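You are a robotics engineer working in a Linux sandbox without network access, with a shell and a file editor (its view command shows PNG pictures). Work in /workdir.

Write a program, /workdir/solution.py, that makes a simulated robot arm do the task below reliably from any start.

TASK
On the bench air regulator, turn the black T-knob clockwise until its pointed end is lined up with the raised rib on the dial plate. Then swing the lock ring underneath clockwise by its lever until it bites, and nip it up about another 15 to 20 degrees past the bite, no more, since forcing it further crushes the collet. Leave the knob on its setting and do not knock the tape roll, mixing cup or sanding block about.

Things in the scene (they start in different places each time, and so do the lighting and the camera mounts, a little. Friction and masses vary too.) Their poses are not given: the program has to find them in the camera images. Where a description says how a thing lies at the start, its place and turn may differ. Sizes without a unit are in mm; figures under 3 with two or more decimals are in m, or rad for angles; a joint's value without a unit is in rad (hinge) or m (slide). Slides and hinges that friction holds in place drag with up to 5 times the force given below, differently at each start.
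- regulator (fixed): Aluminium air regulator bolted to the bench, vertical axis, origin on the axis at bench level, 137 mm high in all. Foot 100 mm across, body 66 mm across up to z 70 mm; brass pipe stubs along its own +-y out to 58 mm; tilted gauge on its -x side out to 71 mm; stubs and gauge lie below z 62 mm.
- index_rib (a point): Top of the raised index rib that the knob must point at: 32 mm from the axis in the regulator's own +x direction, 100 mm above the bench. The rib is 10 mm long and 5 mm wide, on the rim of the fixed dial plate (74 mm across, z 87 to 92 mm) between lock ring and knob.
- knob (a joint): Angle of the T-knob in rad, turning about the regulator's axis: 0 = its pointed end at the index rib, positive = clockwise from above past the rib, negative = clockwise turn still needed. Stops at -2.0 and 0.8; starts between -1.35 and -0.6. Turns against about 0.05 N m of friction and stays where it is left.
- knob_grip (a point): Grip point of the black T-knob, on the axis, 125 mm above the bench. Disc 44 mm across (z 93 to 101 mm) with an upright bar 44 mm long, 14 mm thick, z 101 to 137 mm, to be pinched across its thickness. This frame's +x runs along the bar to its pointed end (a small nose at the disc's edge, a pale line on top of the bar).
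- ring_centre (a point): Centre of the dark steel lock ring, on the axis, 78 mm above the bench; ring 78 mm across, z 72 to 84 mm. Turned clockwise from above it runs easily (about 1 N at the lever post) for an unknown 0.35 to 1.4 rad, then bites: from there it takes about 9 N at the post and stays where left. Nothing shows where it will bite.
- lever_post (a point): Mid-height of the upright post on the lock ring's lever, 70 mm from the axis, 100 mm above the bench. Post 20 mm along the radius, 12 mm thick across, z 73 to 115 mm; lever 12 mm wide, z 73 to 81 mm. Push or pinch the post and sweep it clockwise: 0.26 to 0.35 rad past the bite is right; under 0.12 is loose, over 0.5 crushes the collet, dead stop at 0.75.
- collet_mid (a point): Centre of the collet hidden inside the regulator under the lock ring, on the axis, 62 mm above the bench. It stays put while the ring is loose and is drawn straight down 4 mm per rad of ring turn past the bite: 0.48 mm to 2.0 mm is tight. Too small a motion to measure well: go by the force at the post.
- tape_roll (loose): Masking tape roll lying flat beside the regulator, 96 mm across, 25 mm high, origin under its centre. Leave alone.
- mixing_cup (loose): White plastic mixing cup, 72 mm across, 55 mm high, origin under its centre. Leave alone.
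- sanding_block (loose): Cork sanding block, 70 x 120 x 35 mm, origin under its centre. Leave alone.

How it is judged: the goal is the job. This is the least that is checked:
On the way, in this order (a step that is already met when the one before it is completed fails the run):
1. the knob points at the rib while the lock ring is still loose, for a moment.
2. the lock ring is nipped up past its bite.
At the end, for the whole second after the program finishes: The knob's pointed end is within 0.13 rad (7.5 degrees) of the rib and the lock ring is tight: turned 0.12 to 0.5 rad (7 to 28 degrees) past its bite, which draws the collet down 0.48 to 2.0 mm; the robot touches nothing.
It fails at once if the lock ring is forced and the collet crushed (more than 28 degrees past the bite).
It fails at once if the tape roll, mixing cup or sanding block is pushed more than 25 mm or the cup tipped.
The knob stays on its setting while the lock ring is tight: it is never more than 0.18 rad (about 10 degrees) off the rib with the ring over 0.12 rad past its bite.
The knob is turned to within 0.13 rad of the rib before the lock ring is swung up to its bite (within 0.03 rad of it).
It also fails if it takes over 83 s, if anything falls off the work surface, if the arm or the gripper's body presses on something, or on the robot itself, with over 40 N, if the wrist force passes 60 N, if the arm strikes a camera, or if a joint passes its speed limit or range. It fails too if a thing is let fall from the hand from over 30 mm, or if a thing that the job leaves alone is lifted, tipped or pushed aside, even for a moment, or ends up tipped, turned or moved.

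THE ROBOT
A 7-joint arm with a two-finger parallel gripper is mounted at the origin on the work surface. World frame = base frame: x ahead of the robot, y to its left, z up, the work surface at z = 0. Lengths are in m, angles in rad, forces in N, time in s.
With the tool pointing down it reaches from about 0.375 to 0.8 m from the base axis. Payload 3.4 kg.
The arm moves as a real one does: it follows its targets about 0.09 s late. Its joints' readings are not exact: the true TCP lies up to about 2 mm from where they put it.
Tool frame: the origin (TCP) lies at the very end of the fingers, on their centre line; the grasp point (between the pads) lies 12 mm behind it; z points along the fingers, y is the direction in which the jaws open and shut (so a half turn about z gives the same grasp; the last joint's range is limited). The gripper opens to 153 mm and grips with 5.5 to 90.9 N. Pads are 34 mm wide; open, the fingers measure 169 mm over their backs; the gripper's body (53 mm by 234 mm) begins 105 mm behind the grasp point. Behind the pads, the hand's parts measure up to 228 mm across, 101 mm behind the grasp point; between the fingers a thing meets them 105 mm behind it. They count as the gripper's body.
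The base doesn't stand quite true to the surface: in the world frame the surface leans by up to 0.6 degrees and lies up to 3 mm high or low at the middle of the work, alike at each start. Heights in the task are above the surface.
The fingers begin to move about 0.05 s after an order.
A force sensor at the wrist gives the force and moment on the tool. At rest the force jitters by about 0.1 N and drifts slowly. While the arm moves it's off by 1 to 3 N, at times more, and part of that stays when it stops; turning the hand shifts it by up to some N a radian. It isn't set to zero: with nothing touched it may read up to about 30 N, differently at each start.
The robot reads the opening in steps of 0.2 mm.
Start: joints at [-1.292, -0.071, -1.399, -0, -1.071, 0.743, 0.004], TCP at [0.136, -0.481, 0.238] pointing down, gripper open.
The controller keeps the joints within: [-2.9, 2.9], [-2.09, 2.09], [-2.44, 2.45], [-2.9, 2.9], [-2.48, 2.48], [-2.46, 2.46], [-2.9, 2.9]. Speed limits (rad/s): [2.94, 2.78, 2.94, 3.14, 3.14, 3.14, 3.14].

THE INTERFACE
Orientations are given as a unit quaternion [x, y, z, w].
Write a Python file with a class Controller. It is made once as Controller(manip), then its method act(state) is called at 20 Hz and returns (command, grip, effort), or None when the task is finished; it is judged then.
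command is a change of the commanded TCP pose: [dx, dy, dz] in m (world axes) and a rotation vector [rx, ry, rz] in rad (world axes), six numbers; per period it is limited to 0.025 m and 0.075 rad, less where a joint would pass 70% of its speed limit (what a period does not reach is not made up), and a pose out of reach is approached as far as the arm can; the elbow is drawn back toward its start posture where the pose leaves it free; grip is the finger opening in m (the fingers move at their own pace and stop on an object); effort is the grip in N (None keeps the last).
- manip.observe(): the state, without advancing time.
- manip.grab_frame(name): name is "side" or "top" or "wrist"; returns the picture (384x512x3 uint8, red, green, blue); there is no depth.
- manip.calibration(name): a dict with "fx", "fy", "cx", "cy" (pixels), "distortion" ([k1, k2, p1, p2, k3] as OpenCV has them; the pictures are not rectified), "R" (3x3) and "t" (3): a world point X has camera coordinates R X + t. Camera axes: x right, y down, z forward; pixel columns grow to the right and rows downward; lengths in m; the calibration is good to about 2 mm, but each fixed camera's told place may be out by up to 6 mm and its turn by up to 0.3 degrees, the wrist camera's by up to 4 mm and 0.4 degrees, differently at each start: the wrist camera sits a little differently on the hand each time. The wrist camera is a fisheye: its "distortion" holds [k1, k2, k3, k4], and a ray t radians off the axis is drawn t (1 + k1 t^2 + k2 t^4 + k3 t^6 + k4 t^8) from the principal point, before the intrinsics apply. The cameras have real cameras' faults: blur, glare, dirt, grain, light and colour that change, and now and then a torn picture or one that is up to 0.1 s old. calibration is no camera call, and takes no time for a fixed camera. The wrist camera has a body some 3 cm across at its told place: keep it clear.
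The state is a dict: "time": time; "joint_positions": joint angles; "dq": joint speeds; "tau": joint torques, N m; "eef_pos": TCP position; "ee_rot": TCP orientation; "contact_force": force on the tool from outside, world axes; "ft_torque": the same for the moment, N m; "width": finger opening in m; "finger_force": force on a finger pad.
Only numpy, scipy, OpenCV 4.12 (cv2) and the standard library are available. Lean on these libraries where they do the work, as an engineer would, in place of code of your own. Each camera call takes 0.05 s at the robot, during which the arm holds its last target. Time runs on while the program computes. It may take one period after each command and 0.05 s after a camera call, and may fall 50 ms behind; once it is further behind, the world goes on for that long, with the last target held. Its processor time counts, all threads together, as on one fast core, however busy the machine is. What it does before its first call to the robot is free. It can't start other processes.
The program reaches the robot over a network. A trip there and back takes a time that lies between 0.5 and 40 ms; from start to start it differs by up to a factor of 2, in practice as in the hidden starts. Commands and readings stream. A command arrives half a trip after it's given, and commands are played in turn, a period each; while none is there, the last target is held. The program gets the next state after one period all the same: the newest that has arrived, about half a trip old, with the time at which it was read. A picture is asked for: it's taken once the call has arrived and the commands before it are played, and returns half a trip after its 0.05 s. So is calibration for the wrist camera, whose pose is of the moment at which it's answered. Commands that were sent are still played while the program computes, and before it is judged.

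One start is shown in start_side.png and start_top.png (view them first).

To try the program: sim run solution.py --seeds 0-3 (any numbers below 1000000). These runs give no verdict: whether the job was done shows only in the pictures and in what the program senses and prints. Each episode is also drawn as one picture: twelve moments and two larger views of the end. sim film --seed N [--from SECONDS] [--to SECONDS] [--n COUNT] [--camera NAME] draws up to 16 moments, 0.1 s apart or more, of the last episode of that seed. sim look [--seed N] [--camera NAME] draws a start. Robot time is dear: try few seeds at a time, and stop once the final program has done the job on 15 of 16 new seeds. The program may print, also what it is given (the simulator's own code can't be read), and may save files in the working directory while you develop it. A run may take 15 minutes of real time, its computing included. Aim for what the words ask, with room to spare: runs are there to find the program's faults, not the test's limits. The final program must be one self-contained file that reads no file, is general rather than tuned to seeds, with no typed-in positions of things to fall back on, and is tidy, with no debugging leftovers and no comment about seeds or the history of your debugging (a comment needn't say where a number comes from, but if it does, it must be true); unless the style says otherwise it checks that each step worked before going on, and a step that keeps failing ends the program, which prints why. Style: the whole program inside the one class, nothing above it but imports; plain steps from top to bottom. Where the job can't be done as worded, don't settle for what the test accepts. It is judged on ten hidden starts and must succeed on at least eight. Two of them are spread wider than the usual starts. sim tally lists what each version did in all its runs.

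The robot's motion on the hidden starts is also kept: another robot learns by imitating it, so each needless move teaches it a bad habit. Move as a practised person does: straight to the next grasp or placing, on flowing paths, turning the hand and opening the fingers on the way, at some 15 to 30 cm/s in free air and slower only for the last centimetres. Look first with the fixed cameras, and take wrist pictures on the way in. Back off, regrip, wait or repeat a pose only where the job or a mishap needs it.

View /workdir/start_side.png

View /workdir/start_top.png

```bash
cd /workdir; ls -la; sim --help; sim run --help; sim look --help; sim film --help; nproc; python3 -c "import cv2,scipy,numpy;print(cv2.__version__,scipy.__version__,numpy.__version__)"; python3 -c "import matplotlib"
```

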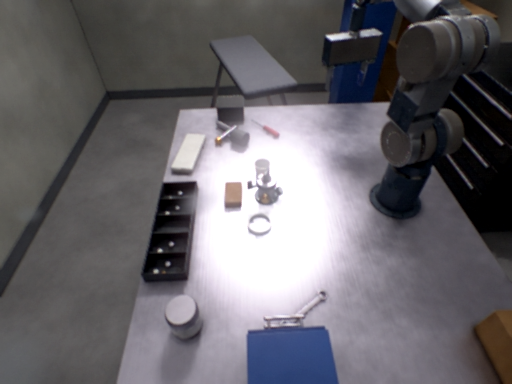

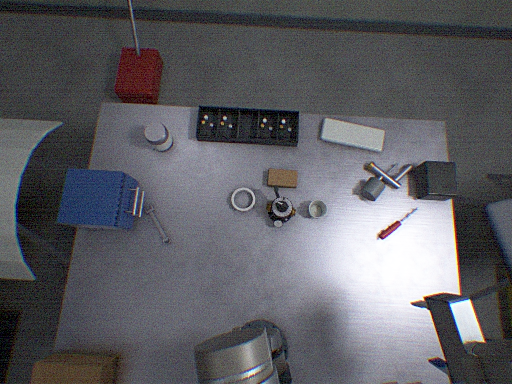

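```text
total 624
drwxr-xr-x  3 agent agent   4096 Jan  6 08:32 .
drwxr-xr-x 23 root  root    4096 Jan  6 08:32 ..
drwxr-xr-x  2 agent agent   4096 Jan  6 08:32 pics
-rw-r--r--  1 agent agent 212221 Jan  1  1970 start_side.png
-rw-r--r--  1 agent agent 410074 Jan  1  1970 start_top.png
usage: sim [-h] {run,look,film,tally} ...

positional arguments:
  {run,look,film,tally}

options:
  -h, --help            show this help message and exit
usage: sim run [-h] [--seeds SEEDS] [--film] program

positional arguments:
  program

options:
  -h, --help     show this help message and exit
  --seeds SEEDS
  --film
usage: sim look [-h] [--seed SEED] [--camera CAMERA]

options:
  -h, --help       show this help message and exit
  --seed SEED
  --camera CAMERA
usage: sim film [-h] [--seed SEED] [--from START] [--to STOP] [--n N]
                [--camera CAMERA]

options:
  -h, --help       show this help message and exit
  --seed SEED
  --from START
  --to STOP
  --n N
  --camera CAMERA
4
4.12.0 1.16.1 2.3.5
Traceback (most recent call last):
  File "<string>", line 1, in <module>
    import matplotlib
ModuleNotFoundError: No module named 'matplotlib'
```

```bash
cd /workdir; ls pics; for s in 0 1 2; do sim look --seed $s; done; sim look --seed 0 --camera wrist; sim tally; ls -la pics
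```

```bash
cd /workdir; python3 -c "
import cv2,numpy as np
a=cv2.imread('start_side.png')[140:240,210:320];b=cv2.imread('start_top.png')[155:255,225:335]
cv2.imwrite('z.png',np.hstack([cv2.resize(x,None,fx=7,fy=7,interpolation=cv2.INTER_CUBIC) for x in (a,b)]))"
```

View /workdir/z.png

```text
picture: /workdir/pics/look_1.png
picture: /workdir/pics/look_2.png
picture: /workdir/pics/look_3.png
picture: /workdir/pics/look_4.png
no runs yet
total 928
drwxr-xr-x 2 agent agent   4096 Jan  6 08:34 .
drwxr-xr-x 3 agent agent   4096 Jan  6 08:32 ..
-rw-r--r-- 1 agent agent 216369 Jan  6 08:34 look_1.png
-rw-r--r-- 1 agent agent 212281 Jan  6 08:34 look_2.png
-rw-r--r-- 1 agent agent 213452 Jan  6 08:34 look_3.png
-rw-r--r-- 1 agent agent 291184 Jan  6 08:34 look_4.png
```

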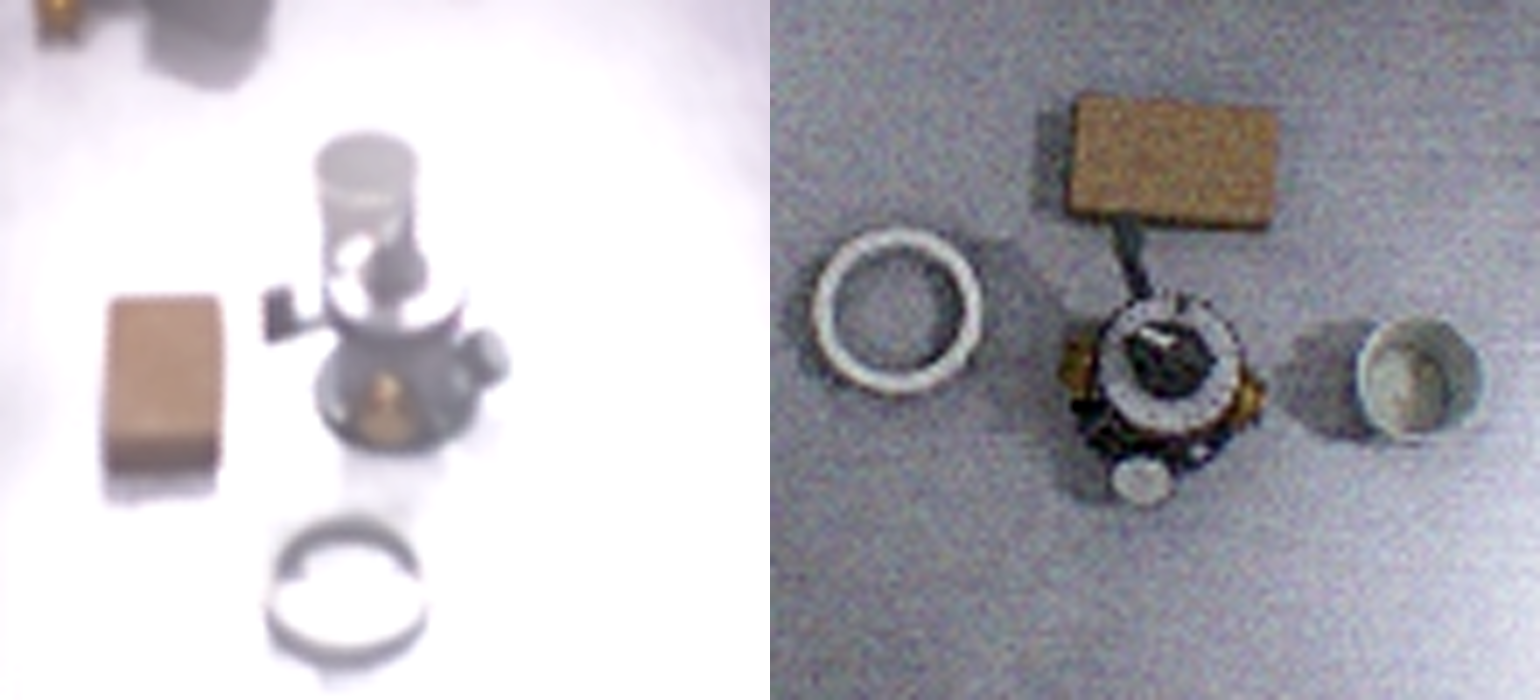

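```bash
cd /workdir; for s in 0 1 2 3 4 5 6 7 8 9 10 11; do sim look --seed $s --camera top; done; python3 -c "
import cv2,numpy as np
cv2.imwrite('z.png',np.vstack([np.hstack([cv2.imread(f'pics/look_{i+j}.png') for i in (1,2)]) for j in (0,2)]))
cv2.imwrite('z2.png',np.vstack([np.hstack([cv2.imread(f'pics/look_{i+j}.png') for i in (5,6,7,8)]) for j in (0,4,8)]))
"
```

View /workdir/z.png

View /workdir/z2.png

```text
picture: /workdir/pics/look_5.png
picture: /workdir/pics/look_6.png
picture: /workdir/pics/look_7.png
picture: /workdir/pics/look_8.png
picture: /workdir/pics/look_9.png
picture: /workdir/pics/look_10.png
picture: /workdir/pics/look_11.png
picture: /workdir/pics/look_12.png
picture: /workdir/pics/look_13.png
picture: /workdir/pics/look_14.png
picture: /workdir/pics/look_15.png
picture: /workdir/pics/look_16.png
```

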